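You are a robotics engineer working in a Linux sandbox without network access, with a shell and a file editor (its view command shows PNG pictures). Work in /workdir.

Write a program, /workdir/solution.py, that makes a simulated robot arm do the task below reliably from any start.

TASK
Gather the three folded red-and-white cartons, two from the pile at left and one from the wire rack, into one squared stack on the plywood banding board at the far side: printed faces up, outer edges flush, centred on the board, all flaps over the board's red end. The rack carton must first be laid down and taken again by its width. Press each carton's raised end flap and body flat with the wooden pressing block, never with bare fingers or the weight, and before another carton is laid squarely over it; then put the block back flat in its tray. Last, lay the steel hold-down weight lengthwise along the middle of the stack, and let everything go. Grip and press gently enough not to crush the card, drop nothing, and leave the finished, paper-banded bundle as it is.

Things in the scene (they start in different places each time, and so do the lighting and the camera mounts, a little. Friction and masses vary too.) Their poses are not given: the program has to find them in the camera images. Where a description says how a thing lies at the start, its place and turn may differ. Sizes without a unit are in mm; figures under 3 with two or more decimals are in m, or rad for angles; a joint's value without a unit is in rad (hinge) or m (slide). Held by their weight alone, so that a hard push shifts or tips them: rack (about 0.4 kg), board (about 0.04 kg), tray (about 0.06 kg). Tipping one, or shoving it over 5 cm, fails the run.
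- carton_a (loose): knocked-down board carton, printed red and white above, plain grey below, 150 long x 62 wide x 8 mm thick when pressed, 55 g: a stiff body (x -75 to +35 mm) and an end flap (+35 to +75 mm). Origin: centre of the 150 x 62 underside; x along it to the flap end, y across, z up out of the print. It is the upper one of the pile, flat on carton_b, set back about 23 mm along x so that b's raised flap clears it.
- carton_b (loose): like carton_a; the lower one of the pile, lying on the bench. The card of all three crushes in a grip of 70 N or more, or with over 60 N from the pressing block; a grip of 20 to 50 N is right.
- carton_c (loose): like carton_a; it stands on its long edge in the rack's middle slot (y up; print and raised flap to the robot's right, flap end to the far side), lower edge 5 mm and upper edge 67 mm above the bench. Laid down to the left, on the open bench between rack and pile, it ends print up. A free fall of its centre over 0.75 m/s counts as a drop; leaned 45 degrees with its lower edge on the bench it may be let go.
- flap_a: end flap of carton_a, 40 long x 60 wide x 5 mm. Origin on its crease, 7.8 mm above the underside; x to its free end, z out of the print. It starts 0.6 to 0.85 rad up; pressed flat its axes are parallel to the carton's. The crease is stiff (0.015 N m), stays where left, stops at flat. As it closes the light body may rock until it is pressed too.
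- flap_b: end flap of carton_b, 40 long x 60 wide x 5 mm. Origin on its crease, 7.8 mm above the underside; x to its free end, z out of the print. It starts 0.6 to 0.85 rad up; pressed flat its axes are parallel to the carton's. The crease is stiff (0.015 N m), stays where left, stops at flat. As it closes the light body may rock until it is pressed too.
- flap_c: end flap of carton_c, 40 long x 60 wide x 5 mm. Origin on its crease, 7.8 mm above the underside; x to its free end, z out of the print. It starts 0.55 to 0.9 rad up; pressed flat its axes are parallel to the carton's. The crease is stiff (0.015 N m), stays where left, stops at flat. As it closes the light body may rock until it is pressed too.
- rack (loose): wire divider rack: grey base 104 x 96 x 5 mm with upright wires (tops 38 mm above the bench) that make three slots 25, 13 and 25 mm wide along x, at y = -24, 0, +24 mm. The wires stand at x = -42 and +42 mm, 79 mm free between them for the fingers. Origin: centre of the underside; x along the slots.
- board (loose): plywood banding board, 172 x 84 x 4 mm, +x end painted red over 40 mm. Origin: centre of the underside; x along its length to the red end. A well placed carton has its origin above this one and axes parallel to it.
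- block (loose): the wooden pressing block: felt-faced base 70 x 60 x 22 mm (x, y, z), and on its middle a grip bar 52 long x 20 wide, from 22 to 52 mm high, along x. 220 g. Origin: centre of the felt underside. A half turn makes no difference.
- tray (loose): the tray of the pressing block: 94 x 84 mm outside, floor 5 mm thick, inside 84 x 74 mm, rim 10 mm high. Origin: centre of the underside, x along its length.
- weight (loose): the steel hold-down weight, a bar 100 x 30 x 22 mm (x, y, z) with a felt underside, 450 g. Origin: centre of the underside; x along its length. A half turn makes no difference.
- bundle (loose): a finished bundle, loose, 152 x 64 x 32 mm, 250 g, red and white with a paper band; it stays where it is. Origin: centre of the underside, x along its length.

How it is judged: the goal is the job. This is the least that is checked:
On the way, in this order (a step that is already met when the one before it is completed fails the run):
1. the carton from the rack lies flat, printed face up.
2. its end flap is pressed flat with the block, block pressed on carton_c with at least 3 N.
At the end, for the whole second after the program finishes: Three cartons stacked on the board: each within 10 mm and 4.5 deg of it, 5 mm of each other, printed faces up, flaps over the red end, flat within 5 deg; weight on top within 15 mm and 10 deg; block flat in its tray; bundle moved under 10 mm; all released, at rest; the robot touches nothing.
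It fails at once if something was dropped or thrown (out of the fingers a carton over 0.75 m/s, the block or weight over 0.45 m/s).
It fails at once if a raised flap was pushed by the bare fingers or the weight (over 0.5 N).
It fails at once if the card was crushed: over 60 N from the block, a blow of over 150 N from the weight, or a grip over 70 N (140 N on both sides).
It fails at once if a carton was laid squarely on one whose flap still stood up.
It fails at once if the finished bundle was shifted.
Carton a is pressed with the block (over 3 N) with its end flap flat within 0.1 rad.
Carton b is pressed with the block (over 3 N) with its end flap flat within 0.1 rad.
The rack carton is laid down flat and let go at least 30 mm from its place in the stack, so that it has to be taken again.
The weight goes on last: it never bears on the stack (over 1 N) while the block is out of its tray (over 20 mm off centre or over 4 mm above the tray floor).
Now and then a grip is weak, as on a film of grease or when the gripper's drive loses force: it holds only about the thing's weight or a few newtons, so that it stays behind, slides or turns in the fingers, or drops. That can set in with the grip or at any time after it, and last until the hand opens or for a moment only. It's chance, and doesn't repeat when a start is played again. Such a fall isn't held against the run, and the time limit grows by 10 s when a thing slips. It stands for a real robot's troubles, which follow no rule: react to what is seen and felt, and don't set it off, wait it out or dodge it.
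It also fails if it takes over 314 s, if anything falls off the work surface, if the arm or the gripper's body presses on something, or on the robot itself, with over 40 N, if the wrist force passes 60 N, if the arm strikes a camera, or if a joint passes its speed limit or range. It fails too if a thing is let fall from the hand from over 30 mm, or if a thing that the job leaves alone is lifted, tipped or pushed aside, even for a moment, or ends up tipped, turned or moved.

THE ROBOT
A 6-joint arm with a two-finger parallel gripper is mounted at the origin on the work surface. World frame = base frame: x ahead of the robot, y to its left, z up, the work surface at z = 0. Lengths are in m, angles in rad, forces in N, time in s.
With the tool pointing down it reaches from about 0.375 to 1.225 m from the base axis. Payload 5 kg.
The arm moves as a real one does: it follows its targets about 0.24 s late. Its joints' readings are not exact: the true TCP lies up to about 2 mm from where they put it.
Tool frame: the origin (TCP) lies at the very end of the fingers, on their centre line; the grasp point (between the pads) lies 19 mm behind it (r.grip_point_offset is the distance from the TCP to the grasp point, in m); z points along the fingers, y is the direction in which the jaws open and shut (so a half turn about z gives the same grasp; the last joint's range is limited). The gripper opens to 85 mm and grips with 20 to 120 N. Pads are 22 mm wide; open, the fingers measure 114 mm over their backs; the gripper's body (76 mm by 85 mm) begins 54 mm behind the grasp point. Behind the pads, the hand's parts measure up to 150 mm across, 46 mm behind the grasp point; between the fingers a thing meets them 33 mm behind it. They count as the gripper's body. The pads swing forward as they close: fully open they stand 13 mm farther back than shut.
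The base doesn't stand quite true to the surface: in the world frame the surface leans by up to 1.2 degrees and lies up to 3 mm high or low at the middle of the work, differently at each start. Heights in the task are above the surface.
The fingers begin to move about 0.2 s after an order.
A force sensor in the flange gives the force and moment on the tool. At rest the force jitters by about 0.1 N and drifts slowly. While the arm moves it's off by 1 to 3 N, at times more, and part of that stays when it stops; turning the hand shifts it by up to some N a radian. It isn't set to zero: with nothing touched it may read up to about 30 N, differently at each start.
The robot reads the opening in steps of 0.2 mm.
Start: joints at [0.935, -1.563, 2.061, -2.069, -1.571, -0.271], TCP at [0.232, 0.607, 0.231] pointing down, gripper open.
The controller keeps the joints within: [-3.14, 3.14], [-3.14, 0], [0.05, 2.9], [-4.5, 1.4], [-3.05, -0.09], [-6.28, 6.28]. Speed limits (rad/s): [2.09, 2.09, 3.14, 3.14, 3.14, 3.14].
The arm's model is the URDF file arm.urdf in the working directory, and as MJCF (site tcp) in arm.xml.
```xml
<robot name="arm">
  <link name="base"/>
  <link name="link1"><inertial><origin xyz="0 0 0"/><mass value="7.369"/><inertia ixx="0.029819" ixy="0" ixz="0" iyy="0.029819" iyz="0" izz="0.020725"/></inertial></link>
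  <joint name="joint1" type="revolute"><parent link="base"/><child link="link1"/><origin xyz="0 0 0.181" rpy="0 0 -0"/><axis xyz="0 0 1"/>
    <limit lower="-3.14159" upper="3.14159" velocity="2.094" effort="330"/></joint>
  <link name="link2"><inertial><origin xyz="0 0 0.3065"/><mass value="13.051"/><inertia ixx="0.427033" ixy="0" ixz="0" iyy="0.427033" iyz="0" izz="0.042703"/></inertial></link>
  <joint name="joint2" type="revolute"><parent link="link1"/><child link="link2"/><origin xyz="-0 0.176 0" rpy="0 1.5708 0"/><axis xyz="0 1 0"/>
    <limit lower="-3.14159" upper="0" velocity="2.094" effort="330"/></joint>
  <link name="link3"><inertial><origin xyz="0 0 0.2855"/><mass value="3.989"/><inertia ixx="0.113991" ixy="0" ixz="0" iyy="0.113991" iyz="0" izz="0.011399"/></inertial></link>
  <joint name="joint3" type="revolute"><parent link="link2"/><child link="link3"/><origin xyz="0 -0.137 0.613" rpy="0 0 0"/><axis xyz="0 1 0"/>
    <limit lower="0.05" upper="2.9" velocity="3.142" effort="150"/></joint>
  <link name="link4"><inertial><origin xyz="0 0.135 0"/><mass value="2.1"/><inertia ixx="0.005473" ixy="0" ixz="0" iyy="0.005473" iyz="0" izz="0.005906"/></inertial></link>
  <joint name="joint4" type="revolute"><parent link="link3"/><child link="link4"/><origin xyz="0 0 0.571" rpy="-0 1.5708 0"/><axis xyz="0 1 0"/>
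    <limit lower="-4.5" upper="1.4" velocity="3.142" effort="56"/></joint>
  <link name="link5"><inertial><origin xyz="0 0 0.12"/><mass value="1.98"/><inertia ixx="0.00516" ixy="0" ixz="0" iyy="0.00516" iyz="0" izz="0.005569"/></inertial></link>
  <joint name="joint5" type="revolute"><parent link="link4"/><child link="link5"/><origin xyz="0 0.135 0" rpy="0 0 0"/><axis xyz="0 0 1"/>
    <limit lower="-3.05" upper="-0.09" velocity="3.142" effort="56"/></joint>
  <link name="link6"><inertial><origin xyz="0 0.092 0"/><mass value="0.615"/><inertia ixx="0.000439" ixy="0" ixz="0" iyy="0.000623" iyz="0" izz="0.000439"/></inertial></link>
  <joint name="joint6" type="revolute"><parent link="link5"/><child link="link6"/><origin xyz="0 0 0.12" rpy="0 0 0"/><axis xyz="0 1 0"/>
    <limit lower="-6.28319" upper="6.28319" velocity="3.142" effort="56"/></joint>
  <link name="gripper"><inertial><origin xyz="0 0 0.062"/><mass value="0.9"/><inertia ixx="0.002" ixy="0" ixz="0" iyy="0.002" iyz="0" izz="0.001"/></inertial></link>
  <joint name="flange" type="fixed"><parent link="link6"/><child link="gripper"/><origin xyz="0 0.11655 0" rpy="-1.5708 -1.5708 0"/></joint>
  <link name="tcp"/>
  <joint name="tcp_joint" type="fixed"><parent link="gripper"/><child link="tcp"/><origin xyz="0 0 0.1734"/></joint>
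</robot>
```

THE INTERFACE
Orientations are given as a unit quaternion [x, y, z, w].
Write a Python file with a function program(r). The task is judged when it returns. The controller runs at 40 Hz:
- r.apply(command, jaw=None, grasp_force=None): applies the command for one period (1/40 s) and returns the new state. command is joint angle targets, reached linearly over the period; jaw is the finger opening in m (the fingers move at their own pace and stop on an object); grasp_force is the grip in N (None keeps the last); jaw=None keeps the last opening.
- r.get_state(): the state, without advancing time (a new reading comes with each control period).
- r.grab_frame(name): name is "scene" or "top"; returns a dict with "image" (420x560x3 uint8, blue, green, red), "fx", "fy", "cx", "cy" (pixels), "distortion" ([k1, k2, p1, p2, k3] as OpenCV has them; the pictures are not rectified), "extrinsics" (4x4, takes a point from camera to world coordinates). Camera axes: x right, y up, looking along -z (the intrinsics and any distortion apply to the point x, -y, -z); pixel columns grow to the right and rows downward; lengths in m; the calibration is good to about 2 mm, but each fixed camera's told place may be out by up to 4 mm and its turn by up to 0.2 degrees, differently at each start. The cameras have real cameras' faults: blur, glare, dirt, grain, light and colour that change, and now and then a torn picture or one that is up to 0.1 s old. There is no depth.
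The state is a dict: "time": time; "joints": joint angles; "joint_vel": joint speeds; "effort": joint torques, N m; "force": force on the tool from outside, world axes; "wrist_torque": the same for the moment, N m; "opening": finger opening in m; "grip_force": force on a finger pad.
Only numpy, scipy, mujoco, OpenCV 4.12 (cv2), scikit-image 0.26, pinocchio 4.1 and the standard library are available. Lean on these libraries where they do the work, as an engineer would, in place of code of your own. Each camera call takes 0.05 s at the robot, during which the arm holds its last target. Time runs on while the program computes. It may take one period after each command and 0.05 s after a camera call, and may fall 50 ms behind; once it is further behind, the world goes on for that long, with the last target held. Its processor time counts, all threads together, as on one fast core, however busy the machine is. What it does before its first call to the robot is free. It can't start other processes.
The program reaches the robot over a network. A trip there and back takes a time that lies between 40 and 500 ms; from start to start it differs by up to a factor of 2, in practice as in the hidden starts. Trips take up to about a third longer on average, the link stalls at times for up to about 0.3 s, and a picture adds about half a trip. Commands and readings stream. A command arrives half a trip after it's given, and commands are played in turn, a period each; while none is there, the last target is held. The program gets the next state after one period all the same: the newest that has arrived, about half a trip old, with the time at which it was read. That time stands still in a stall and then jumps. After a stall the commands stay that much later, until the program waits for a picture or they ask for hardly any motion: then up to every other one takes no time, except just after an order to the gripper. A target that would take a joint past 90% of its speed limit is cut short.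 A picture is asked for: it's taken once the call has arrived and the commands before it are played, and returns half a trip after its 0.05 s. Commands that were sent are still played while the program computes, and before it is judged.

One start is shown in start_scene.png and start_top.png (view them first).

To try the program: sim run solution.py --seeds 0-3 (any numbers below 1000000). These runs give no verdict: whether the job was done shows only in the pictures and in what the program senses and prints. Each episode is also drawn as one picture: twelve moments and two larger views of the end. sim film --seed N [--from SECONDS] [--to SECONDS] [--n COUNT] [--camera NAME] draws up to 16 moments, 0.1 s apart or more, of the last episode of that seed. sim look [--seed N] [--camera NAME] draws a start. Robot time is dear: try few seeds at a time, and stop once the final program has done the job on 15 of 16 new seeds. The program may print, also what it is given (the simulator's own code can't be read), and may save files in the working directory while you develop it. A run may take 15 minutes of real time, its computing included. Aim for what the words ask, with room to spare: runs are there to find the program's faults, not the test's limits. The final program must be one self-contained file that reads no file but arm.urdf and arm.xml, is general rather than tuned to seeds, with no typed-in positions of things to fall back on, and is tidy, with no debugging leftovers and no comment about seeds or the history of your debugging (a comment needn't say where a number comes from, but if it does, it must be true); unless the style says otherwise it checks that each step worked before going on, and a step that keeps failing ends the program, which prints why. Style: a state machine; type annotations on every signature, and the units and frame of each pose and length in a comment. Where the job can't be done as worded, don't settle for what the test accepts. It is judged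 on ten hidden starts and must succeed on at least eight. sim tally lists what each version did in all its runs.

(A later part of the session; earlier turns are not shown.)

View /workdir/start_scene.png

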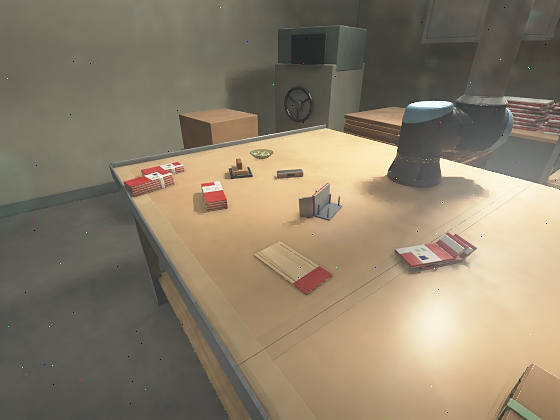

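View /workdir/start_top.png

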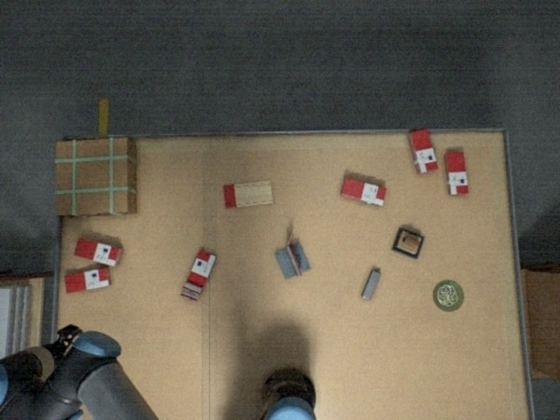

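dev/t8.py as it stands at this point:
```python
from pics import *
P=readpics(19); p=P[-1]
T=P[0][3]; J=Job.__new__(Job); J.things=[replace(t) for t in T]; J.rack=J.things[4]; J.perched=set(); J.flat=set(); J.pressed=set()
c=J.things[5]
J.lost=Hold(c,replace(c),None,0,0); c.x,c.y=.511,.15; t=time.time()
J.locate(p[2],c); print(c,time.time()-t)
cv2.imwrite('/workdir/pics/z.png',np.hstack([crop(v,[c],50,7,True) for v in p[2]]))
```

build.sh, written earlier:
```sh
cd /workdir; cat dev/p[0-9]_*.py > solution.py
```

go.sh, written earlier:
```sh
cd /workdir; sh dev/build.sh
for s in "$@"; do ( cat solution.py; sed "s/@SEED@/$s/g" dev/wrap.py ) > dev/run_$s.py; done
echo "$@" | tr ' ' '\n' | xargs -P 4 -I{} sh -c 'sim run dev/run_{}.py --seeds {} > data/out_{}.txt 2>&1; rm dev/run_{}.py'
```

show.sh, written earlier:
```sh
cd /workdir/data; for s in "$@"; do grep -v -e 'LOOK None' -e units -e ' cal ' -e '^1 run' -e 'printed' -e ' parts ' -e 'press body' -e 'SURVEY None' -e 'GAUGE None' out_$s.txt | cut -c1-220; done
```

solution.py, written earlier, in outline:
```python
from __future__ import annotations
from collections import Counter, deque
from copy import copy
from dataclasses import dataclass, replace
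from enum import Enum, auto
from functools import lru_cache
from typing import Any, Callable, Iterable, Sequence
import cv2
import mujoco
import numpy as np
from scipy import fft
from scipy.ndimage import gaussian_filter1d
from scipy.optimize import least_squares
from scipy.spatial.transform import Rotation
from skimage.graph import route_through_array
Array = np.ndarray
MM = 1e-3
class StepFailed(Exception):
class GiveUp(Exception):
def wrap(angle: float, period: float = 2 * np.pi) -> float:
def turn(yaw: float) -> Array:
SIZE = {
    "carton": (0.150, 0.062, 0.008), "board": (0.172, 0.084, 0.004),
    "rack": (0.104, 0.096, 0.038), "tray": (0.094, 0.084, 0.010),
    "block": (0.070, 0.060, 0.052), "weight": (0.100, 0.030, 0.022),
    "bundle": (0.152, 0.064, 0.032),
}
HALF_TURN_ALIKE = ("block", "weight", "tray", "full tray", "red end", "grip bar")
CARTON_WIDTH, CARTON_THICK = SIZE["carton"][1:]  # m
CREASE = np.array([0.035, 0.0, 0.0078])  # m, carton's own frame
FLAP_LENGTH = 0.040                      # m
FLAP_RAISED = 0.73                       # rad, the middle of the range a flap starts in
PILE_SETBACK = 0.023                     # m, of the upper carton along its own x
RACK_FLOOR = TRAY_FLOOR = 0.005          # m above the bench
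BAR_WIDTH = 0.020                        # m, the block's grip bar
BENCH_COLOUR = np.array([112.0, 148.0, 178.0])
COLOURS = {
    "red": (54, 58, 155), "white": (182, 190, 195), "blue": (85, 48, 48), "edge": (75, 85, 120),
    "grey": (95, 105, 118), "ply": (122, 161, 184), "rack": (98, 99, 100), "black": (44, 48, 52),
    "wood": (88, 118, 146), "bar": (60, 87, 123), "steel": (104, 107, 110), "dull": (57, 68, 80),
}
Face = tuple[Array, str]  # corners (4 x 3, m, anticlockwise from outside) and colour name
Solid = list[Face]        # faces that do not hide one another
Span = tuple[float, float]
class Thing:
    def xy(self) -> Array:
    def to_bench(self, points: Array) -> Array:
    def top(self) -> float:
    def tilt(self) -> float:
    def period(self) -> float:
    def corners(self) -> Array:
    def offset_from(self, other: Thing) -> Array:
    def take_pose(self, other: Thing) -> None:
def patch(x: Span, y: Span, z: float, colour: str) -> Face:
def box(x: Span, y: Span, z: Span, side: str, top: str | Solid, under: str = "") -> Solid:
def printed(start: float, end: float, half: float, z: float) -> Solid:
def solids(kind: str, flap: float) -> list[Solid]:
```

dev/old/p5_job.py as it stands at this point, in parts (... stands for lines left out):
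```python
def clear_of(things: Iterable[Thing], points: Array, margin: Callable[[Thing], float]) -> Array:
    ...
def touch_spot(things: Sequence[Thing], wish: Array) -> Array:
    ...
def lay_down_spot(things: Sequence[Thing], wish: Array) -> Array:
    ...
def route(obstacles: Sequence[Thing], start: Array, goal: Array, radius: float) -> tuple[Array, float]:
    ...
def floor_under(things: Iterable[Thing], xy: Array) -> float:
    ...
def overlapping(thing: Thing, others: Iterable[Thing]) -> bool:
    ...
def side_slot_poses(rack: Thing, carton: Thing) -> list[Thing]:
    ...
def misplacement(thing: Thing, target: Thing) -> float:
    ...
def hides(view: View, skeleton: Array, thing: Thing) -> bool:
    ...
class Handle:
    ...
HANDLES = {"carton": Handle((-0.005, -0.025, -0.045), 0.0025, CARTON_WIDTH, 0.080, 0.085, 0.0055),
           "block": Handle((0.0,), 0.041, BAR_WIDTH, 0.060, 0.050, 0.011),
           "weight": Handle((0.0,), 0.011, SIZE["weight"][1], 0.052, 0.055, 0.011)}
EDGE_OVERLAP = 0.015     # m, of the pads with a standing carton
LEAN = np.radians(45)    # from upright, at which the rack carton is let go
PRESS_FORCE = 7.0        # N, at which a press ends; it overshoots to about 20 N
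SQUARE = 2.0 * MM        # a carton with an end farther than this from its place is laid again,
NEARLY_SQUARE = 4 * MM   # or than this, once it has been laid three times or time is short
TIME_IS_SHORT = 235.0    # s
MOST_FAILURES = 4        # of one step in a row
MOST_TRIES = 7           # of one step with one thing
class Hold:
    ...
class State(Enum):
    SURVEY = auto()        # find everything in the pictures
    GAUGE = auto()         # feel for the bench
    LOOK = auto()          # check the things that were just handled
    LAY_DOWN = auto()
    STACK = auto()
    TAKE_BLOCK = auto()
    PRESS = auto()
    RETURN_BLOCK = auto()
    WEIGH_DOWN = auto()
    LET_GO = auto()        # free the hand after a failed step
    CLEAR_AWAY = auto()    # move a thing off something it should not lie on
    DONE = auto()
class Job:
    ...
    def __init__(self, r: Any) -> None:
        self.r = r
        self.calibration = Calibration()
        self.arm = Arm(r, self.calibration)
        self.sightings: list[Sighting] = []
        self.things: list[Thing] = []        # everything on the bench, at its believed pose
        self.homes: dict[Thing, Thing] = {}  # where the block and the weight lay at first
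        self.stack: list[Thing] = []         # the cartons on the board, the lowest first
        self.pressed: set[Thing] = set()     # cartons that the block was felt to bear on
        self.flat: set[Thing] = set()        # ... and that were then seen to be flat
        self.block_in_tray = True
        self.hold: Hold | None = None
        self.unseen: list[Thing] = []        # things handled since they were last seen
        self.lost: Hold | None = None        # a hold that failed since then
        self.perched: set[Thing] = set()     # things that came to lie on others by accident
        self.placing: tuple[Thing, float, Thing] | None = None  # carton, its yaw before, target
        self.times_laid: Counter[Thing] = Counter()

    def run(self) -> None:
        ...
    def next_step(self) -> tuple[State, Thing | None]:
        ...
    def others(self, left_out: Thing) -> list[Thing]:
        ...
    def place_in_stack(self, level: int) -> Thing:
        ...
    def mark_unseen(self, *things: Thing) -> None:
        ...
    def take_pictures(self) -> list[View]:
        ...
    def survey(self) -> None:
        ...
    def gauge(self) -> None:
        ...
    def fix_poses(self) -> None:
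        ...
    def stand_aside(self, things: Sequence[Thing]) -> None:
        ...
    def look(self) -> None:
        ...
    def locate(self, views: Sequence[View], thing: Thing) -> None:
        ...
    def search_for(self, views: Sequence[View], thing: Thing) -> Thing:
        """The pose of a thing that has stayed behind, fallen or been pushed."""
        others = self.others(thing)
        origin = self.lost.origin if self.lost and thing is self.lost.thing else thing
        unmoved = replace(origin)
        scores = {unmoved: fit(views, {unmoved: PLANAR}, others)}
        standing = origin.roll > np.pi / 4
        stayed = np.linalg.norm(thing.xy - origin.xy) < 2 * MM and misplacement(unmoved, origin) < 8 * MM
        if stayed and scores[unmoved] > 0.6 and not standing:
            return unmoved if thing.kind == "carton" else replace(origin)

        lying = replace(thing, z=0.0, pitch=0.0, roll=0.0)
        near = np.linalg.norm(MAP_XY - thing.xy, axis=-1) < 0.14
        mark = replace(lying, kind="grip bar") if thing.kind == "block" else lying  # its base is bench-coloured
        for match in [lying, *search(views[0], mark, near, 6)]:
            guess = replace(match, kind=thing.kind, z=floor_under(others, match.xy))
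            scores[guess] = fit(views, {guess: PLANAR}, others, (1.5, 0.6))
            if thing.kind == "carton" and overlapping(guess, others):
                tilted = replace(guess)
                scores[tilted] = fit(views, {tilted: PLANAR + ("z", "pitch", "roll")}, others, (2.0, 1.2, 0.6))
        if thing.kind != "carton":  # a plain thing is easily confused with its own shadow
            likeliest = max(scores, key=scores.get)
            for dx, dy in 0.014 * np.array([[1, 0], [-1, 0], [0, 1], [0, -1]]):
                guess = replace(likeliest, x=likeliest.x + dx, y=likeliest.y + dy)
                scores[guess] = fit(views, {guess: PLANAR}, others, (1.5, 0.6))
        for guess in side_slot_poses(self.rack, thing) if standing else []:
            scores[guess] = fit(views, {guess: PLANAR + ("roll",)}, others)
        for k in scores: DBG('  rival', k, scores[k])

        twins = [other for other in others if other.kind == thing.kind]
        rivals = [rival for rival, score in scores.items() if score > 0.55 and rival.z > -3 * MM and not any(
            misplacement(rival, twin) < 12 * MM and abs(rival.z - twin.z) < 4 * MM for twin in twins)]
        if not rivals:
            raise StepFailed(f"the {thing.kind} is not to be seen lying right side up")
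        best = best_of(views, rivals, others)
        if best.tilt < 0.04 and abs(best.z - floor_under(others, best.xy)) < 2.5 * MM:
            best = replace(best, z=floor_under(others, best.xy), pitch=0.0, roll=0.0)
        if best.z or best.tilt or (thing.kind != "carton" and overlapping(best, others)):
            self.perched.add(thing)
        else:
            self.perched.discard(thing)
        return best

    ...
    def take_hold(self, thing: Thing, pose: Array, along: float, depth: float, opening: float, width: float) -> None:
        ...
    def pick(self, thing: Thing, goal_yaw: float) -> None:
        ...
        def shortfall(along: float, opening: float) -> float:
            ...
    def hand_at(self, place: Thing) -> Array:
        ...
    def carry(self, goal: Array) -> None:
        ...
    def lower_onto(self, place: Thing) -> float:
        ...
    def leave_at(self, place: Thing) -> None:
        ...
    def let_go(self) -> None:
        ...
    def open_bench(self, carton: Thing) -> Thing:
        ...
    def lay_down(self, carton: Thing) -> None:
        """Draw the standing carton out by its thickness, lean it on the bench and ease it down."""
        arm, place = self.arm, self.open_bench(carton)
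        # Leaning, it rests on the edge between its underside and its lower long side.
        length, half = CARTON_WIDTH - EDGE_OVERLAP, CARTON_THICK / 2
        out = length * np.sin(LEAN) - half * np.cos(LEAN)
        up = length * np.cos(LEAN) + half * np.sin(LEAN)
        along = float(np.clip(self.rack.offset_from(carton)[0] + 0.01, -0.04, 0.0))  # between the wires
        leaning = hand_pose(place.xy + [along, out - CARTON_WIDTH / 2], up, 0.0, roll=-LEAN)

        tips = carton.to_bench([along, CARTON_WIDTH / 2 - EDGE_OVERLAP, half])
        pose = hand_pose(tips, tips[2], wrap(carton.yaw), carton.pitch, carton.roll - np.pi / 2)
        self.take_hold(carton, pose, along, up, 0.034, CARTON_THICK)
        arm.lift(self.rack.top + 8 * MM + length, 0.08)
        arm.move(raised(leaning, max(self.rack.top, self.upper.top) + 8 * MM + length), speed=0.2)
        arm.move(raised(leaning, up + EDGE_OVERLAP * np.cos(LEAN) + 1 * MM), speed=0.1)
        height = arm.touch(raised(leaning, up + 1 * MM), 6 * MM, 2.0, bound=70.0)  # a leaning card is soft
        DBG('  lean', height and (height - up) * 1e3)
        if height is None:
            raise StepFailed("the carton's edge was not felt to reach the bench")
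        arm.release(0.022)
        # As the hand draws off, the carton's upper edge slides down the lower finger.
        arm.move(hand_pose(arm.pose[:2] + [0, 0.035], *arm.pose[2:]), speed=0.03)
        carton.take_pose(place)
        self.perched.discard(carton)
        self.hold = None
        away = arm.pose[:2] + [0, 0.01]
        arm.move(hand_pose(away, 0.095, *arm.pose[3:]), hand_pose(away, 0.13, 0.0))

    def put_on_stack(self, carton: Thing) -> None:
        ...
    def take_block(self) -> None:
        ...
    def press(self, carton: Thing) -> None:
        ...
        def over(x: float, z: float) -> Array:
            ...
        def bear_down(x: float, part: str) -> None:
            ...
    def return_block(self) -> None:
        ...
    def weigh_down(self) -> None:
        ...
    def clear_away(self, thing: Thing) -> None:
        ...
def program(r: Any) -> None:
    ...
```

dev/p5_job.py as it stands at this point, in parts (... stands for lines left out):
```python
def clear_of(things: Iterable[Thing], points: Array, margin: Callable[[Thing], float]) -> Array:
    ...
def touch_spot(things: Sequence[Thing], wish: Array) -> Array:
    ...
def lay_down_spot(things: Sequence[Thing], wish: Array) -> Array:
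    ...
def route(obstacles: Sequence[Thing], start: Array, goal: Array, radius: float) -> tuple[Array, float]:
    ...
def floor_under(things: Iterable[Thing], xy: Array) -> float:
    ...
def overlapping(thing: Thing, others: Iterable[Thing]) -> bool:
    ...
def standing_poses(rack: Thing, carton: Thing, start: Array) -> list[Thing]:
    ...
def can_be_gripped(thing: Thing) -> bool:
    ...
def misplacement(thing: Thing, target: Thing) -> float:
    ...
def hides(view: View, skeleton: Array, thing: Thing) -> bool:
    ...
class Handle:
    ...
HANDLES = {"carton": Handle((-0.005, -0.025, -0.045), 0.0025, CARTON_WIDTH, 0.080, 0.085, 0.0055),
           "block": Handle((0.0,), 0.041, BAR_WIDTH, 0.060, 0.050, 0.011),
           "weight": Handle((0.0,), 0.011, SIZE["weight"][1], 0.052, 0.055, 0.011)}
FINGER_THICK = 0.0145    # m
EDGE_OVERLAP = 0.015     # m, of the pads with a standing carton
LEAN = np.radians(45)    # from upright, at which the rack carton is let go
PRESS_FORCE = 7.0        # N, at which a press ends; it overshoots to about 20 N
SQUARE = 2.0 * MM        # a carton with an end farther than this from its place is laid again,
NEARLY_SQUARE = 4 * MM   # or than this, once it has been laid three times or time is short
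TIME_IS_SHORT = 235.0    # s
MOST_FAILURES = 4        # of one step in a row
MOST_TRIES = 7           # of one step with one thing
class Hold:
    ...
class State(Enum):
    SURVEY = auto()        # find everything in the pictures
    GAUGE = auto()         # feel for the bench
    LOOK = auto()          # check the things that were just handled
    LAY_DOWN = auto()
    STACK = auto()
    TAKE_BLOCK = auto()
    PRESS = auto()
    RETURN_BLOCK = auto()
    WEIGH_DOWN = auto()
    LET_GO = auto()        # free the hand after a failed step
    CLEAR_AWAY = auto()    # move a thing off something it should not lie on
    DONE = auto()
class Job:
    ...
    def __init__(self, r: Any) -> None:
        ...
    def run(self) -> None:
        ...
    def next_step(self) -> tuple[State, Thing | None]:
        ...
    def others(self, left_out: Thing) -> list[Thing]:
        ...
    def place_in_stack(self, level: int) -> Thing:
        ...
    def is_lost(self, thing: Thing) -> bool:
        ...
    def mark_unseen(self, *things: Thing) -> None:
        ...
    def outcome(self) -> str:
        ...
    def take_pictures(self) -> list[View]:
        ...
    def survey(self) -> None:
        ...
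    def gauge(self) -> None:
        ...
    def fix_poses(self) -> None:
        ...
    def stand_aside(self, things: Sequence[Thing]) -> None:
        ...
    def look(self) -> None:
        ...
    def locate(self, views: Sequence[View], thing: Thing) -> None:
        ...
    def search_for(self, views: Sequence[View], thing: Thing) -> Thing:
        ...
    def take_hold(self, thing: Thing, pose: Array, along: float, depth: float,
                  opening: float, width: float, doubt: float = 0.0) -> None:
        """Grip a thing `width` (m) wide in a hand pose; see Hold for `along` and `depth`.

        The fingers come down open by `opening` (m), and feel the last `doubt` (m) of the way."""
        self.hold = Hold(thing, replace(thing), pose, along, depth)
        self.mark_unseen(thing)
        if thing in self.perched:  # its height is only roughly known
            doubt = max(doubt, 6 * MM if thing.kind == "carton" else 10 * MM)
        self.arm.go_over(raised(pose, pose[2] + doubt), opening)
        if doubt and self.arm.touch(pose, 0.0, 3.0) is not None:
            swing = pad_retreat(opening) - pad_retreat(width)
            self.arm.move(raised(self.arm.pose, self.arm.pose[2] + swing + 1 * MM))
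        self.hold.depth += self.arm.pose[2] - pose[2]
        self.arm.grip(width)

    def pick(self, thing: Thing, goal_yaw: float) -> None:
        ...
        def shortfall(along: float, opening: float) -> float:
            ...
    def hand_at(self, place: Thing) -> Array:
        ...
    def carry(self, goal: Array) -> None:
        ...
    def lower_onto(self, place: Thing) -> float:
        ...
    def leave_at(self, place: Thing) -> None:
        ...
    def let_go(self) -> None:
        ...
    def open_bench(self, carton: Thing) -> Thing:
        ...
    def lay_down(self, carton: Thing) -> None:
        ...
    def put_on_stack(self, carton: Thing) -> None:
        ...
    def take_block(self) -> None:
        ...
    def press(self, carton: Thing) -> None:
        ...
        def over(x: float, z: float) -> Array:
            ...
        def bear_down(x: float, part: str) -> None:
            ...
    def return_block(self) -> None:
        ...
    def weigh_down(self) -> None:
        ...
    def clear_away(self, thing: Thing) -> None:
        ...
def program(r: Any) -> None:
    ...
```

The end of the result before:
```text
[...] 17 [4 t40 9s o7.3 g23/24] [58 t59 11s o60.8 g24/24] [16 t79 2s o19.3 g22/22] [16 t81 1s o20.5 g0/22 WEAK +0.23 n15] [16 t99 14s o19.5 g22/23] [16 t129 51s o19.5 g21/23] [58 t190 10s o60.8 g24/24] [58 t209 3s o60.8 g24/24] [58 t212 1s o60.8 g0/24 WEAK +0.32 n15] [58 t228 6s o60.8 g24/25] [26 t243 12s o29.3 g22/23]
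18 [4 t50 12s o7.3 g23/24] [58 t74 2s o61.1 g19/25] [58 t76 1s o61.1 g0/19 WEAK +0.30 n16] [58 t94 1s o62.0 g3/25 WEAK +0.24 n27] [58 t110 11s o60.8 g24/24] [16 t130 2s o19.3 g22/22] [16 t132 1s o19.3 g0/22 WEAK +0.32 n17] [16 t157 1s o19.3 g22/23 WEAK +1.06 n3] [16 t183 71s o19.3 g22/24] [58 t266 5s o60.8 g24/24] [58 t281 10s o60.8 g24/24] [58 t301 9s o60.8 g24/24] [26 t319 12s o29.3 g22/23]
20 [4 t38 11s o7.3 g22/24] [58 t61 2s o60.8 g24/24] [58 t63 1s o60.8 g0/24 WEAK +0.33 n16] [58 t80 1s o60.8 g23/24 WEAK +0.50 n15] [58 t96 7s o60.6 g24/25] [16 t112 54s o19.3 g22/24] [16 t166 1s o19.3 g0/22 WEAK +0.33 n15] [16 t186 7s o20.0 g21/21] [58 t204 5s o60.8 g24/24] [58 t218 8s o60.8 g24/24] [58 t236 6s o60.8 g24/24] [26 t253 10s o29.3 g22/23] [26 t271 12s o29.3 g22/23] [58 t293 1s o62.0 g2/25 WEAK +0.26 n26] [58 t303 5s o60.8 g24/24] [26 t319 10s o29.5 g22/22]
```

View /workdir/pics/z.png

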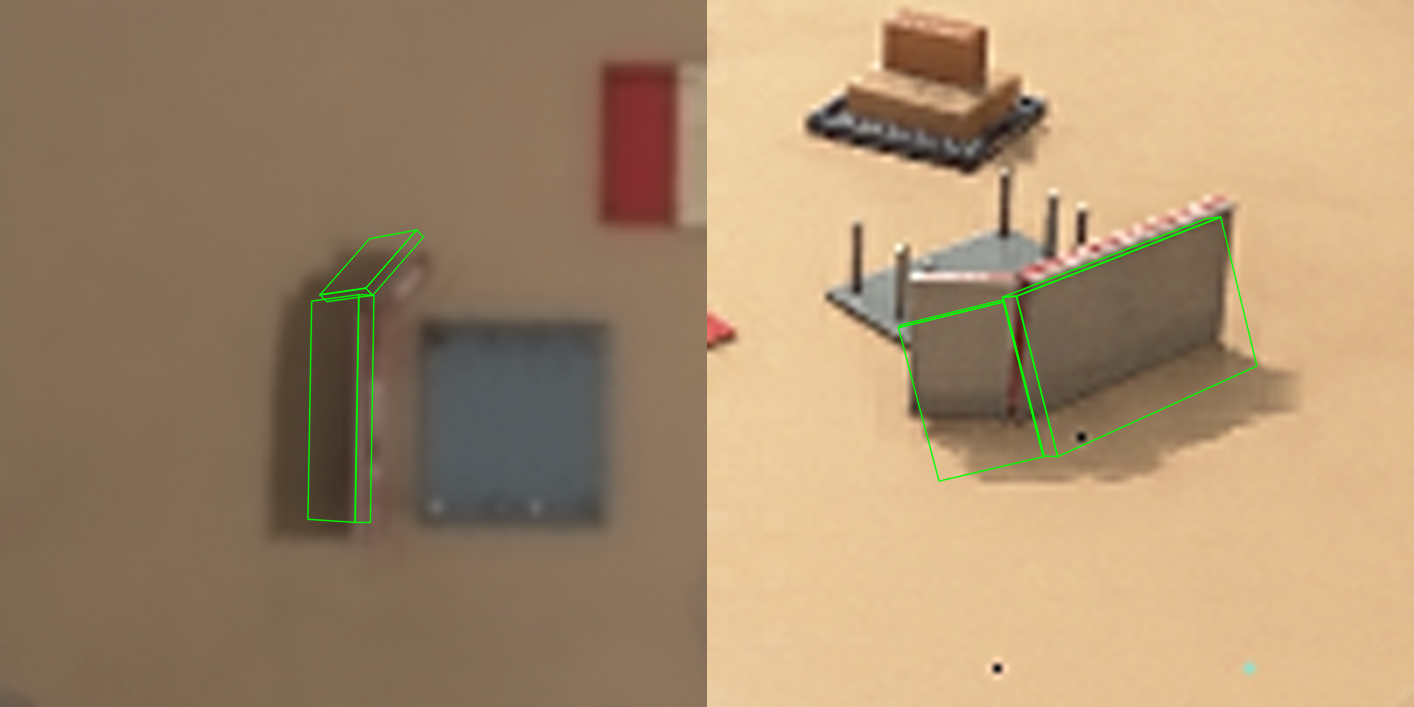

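```bash
cd /workdir/dev; python - <<'E'
p='p5_job.py'; s=open(p).read()
a='''            scores[guess] = fit(views, {guess: PLANAR + ("roll",)}, others)
'''
assert a in s
s=s.replace(a,'''            leans = guess.roll != np.pi / 2
            scores[guess] = fit(views, {guess: PLANAR + ("roll",) if leans else PLANAR}, others, (1.5, 0.6))
''')
open(p,'w').write(s)
E
sh build.sh; python t8.py
```

View /workdir/pics/z.png

```text
Thing(kind='carton', x=np.float64(0.5580334469269953), y=np.float64(0.07316039141629496), z=0.031, yaw=np.float64(-0.028201444843198396), pitch=0.0, roll=1.5707963267948966, flap=0.73) 4.503112554550171
```

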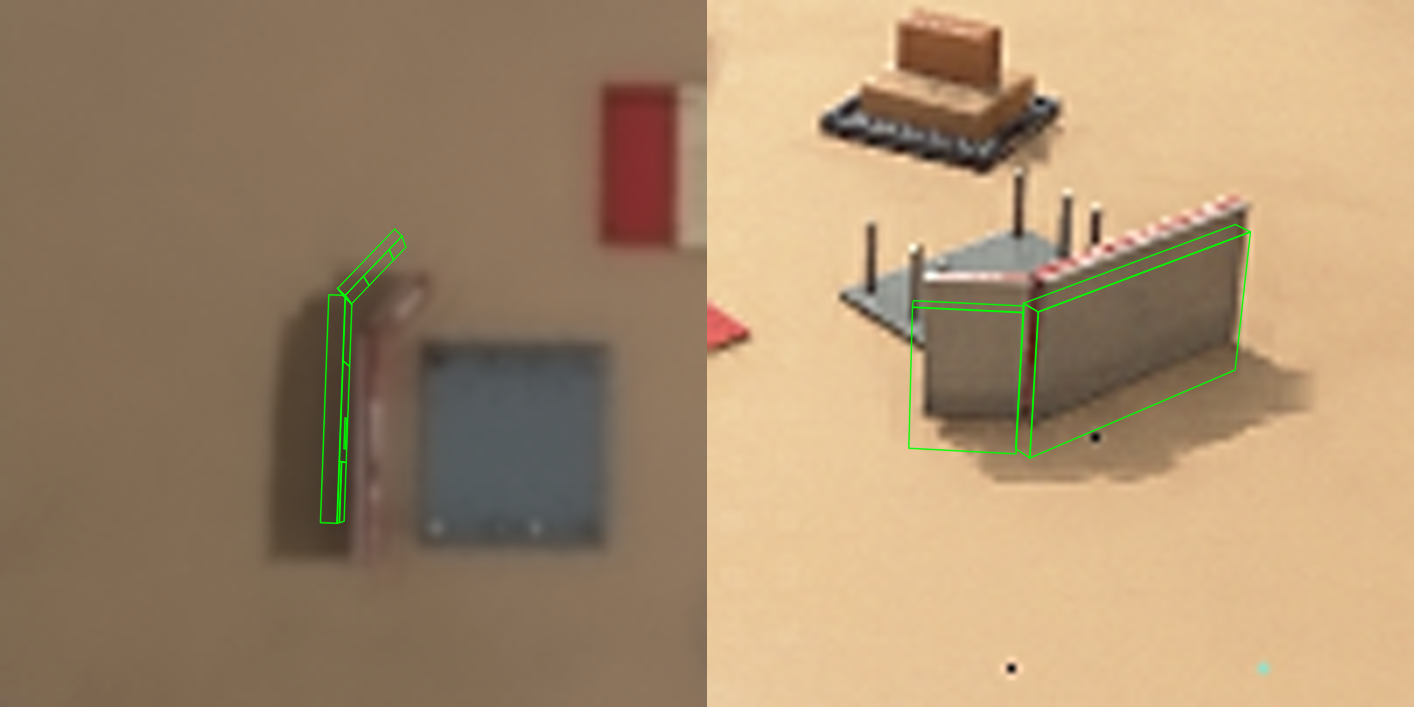

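```bash
cd /workdir/dev; cat >> t8.py <<'E'
import solution
c2=replace(c,x=.511,y=.15,yaw=0.0); oth=J.others(c); R=[]
for g in standing_poses(J.rack,c2,J.lost.origin.xy):
    s0=(g.x,g.y); sc=fit(p[2],{g:PLANAR+("roll",) if g.roll!=np.pi/2 else PLANAR},oth,(1.5,.6)); R.append(g)
    print(np.round(s0,3),np.round(g.xy,3),round(np.degrees(g.yaw)),round(np.degrees(g.roll)),round(sc,2),[round(fit([v],{g:()},oth,(.6,)),2) for v in p[2]])
W=[Window(v,R,oth,.6) for v in p[2]]
print([[round(w.only(r).misfit(),3) for w in W] for r in R])
E
python t8.py
```

```text
Thing(kind='carton', x=np.float64(0.5580334469269953), y=np.float64(0.07316039141629496), z=0.031, yaw=np.float64(-0.028201444843198396), pitch=0.0, roll=1.5707963267948966, flap=0.73) 4.72412896156311
[0.51 0.01] [0.51 0.01] -18 45 0.24 [-0.02, 0.53]
[0.51 0.  ] [ 0.51 -0.  ] -11 87 0.49 [0.63, 0.36]
[ 0.51 -0.04] [ 0.52 -0.03] -8 90 0.54 [0.71, 0.37]
[ 0.51 -0.05] [ 0.52 -0.04] -4 89 0.54 [0.69, 0.38]
[0.53 0.01] [0.53 0.01] 3 30 0.32 [0.11, 0.52]
[0.52 0.  ] [ 0.54 -0.01] -15 193 0.71 [0.75, 0.65]
[ 0.52 -0.04] [ 0.54 -0.03] -4 88 0.53 [0.71, 0.38]
[ 0.52 -0.05] [ 0.54 -0.04] -10 88 0.54 [0.7, 0.41]
[0.54 0.01] [0.54 0.01] 6 38 0.42 [0.19, 0.67]
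[0.54 0.  ] [ 0.54 -0.  ] -12 198 0.71 [0.76, 0.65]
[ 0.54 -0.04] [ 0.54 -0.04] -6 88 0.57 [0.73, 0.43]
[ 0.54 -0.05] [ 0.54 -0.04] -14 88 0.55 [0.7, 0.41]
[0.53 0.04] [0.55 0.07] 0 90 0.68 [0.68, 0.72]
[0.53 0.05] [0.55 0.07] 0 90 0.69 [0.66, 0.71]
[0.53 0.07] [0.55 0.07] 1 90 0.69 [0.65, 0.7]
[0.52 0.08] [0.55 0.07] 1 90 0.67 [0.64, 0.7]
[0.52 0.1 ] [0.56 0.07] -1 90 0.59 [0.65, 0.68]
[0.52 0.11] [0.47 0.08] 16 90 0.7 [0.68, 0.74]
[0.52 0.12] [0.48 0.11] -10 90 0.7 [0.62, 0.68]
[0.51 0.14] [0.49 0.11] -14 90 0.65 [0.63, 0.67]
[0.51 0.15] [0.5  0.13] -31 90 0.43 [0.44, 0.64]
[[1.148, 1.452], [1.25, 1.68], [1.25, 1.575], [1.251, 1.567], [1.204, 1.422], [1.192, 1.458], [1.226, 1.562], [1.222, 1.506], [1.182, 1.413], [1.196, 1.449], [1.223, 1.51], [1.221, 1.508], [1.059, 0.822], [1.06, 0.824], [1.059, 0.823], [1.058, 0.822], [1.054, 0.789], [1.196, 1.177], [1.173, 1.184], [1.176, 1.182], [1.221, 1.198]]
```

```bash
cd /workdir/dev; python - <<'E'
p='p5_job.py'; s=open(p).read()
def rep(a,b):
    global s
    assert s.count(a)==1,a
    s=s.replace(a,b)
rep('''doubt = max(doubt, 6 * MM if thing.kind == "carton" else 10 * MM)''','''doubt = max(doubt, 9 * MM)''')
rep("along, up, 0.034, CARTON_THICK)","along, up, 0.070, CARTON_THICK)")
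rep("# things that came to lie on others by accident","# things that fell or slipped, and are not flat on the bench")
open(p,'w').write(s)
E
printf "%s\n" "S=='LAY_DOWN' and d>0.06" > inj_19.txt; rm inj_20.txt inj_18.txt
sh go.sh 18 19 20; sh show.sh 18 19 20 | grep -v -e ' touch [-0]'
```

```text
seed 18: ran (237.23 s, 3.63 s of it while the program computed)
  peaks (forces smoothed over 0.04 s; joint_speed as a share of its limit): {'wrist_N': 32.01, 'joint_speed': 0.78}
    15.2   touch 19.99
    22.6   touch 14.40
    32.4   touch 9.52
    33.6 LAY_DOWN carton(468.9 -26.9 36.0 y-1.3 p0.0 r90.0 f0.73)
    54.9   located carton(457.0 158.2 0.0 y-2.0 p0.0 r0.0 f0.80)
    54.9 STACK carton(471.5 419.5 8.0 y-106.1 p0.0 r0.0 f0.63)
    74.8   located carton(465.2 399.3 0.0 y-107.4 p0.0 r0.0 f0.60)
    74.8   located carton(625.8 3.6 4.0 y72.8 p0.0 r0.0 f0.50)
    74.8 TAKE_BLOCK None
    81.2 PRESS carton(457.0 158.2 0.0 y-2.0 p0.0 r0.0 f0.80)
    106.1 PRESS carton(465.2 399.3 0.0 y-107.4 p0.0 r0.0 f0.60)
    122.5 PRESS carton(625.8 3.6 4.0 y72.8 p0.0 r0.0 f0.50)
    139.2 RETURN_BLOCK None
    155.5   located block(384.3 -258.2 5.0 y92.6 p0.0 r0.0 f0.00)
    155.5   located carton(457.2 158.4 0.0 y-1.8 p0.0 r0.0 f0.00)
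    155.5   located carton(465.8 399.2 0.0 y-107.0 p0.0 r0.0 f0.00)
    155.5   located carton(626.2 3.5 4.0 y72.9 p0.0 r0.0 f0.00)
    155.5 STACK carton(626.2 3.5 4.0 y72.9 p0.0 r0.0 f0.00)
    172.8   located carton(623.1 -0.1 4.0 y73.3 p0.0 r0.0 f0.00)
    172.8 STACK carton(465.8 399.2 0.0 y-107.0 p0.0 r0.0 f0.00)
    192.5   located carton(623.2 0.0 12.0 y73.2 p0.0 r0.0 f0.00)
    192.5 STACK carton(457.2 158.4 0.0 y-1.8 p0.0 r0.0 f0.00)
    211.2   located carton(623.1 -1.1 20.0 y73.0 p0.0 r0.0 f0.00)
    211.2 WEIGH_DOWN None
    233.0   located weight(624.3 2.1 28.0 y73.6 p0.0 r0.0 f0.00)
    233.0   located carton(623.1 -1.1 20.0 y73.0 p0.0 r0.0 f0.00)
    233.0 DONE None
    Done: the cartons were seen within 1.0 mm of the board's middle and 1.2 mm of each other, the weight within 2.6 mm of the middle.
seed 18 drawn, picture: /workdir/pics/film_87_18.png
seed 19: ran (239.48 s, 5.47 s of it while the program computed)
  peaks (forces smoothed over 0.04 s; joint_speed as a share of its limit): {'wrist_N': 35.67, 'joint_speed': 0.79}
    16.1   touch 17.00
    24.1   touch 15.78
    32.5   touch 8.21
    33.7 LAY_DOWN carton(542.2 -15.5 36.0 y-0.7 p0.0 r90.0 f0.73)
    40.1 INJECT S=='LAY_DOWN' and d>0.06
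    LAY_DOWN at 41 s: the thing slipped out of the fingers
    41.1 LET_GO None
    44.0   located carton(552.0 64.8 31.0 y0.2 p0.0 r90.0 f0.73)
    44.0 LAY_DOWN carton(552.0 64.8 31.0 y0.2 p0.0 r90.0 f0.73)
    58.0   touch None
    75.3   located carton(509.4 157.5 0.0 y-1.5 p0.0 r0.0 f0.70)
    75.3 STACK carton(519.6 400.5 8.0 y-38.1 p0.0 r0.0 f0.79)
    95.0   located carton(539.3 387.2 0.0 y-40.8 p0.0 r0.0 f0.80)
    95.0   located carton(664.8 -143.2 4.0 y89.0 p0.0 r0.0 f0.70)
    95.0 TAKE_BLOCK None
    101.1 PRESS carton(509.4 157.5 0.0 y-1.5 p0.0 r0.0 f0.70)
    118.9 PRESS carton(539.3 387.2 0.0 y-40.8 p0.0 r0.0 f0.80)
    133.6 PRESS carton(664.8 -143.2 4.0 y89.0 p0.0 r0.0 f0.70)
    151.5 RETURN_BLOCK None
    167.7   located block(416.3 -181.6 5.0 y110.6 p0.0 r0.0 f0.00)
    167.7   located carton(509.7 157.7 0.0 y-1.4 p0.0 r0.0 f0.00)
    167.7   located carton(539.9 387.3 0.0 y-40.7 p0.0 r0.0 f0.00)
    167.7   located carton(665.7 -143.3 4.0 y88.8 p0.0 r0.0 f0.00)
    167.7 STACK carton(665.7 -143.3 4.0 y88.8 p0.0 r0.0 f0.00)
    181.9   located carton(663.2 -147.5 4.0 y89.0 p0.0 r0.0 f0.00)
    181.9 STACK carton(539.9 387.3 0.0 y-40.7 p0.0 r0.0 f0.00)
    201.0   located carton(663.8 -147.3 12.0 y88.6 p0.0 r0.0 f0.00)
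    201.0 STACK carton(509.7 157.7 0.0 y-1.4 p0.0 r0.0 f0.00)
    218.6   located carton(663.5 -147.3 20.0 y88.6 p0.0 r0.0 f0.00)
    218.6 WEIGH_DOWN None
    235.6   located weight(663.6 -146.3 28.0 y87.6 p0.0 r0.0 f0.00)
    235.6   located carton(663.5 -147.3 20.0 y88.6 p0.0 r0.0 f0.00)
    235.6 DONE None
    Done: the cartons were seen within 1.6 mm of the board's middle and 1.1 mm of each other, the weight within 2.4 mm of the middle.
seed 19 drawn, picture: /workdir/pics/film_88_19.png
seed 20: ran (276.38 s, 3.77 s of it while the program computed)
  peaks (forces smoothed over 0.04 s; joint_speed as a share of its limit): {'wrist_N': 33.27, 'joint_speed': 0.71}
    15.4   touch 17.81
    22.0   touch 12.43
    35.5   touch 22.60
    36.7 LAY_DOWN carton(610.8 -96.0 36.0 y6.8 p0.0 r90.0 f0.73)
    57.7   located carton(486.7 124.6 0.0 y-1.7 p0.0 r0.0 f0.60)
    57.7 STACK carton(554.9 334.4 8.0 y1.0 p0.0 r0.0 f0.74)
    70.8   touch 3.10
    73.8   located carton(575.9 336.5 0.0 y3.4 p0.0 r0.0 f0.60)
    73.8   located carton(656.1 80.4 4.0 y77.4 p0.0 r0.0 f0.70)
    73.8 TAKE_BLOCK None
    80.9 PRESS carton(486.7 124.6 0.0 y-1.7 p0.0 r0.0 f0.60)
    100.4 PRESS carton(575.9 336.5 0.0 y3.4 p0.0 r0.0 f0.60)
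    115.0 PRESS carton(656.1 80.4 4.0 y77.4 p0.0 r0.0 f0.70)
    130.1 RETURN_BLOCK None
    144.7   located block(553.6 -370.5 5.0 y78.4 p0.0 r0.0 f0.00)
    144.7   located carton(487.3 124.4 0.0 y-1.8 p0.0 r0.0 f0.00)
    144.7   located carton(576.6 336.4 0.0 y3.2 p0.0 r0.0 f0.00)
    144.7   located carton(657.1 79.7 4.0 y77.6 p0.0 r0.0 f0.00)
    144.7 STACK carton(657.1 79.7 4.0 y77.6 p0.0 r0.0 f0.00)
    160.9   located carton(655.5 83.6 4.0 y77.7 p0.0 r0.0 f0.00)
    160.9 STACK carton(576.6 336.4 0.0 y3.2 p0.0 r0.0 f0.00)
    178.1   located carton(655.1 82.3 12.0 y77.9 p0.0 r0.0 f0.00)
    178.1 STACK carton(487.3 124.4 0.0 y-1.8 p0.0 r0.0 f0.00)
    194.1   located carton(655.3 83.3 20.0 y77.8 p0.0 r0.0 f0.00)
    194.1 WEIGH_DOWN None
    213.7   located weight(655.5 86.0 28.0 y77.8 p0.0 r0.0 f0.00)
    213.7   located carton(660.8 83.9 20.0 y73.6 p0.0 r0.0 f0.00)
    213.7 CLEAR_AWAY weight(655.5 86.0 28.0 y77.8 p0.0 r0.0 f0.00)
    235.1   located weight(437.1 -311.1 0.0 y45.4 p0.0 r0.0 f0.00)
    235.1 STACK carton(660.8 83.9 20.0 y73.6 p0.0 r0.0 f0.00)
    253.1   located carton(655.0 81.3 20.0 y77.4 p0.0 r0.0 f0.00)
    253.1 WEIGH_DOWN None
    272.4   located weight(655.6 87.1 28.0 y78.4 p0.0 r0.0 f0.00)
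    272.4   located carton(655.0 81.3 20.0 y77.4 p0.0 r0.0 f0.00)
    272.4 DONE None
    Done: the cartons were seen within 2.3 mm of the board's middle and 2.4 mm of each other, the weight within 3.8 mm of the middle.
seed 20 drawn, picture: /workdir/pics/film_86_20.png
```

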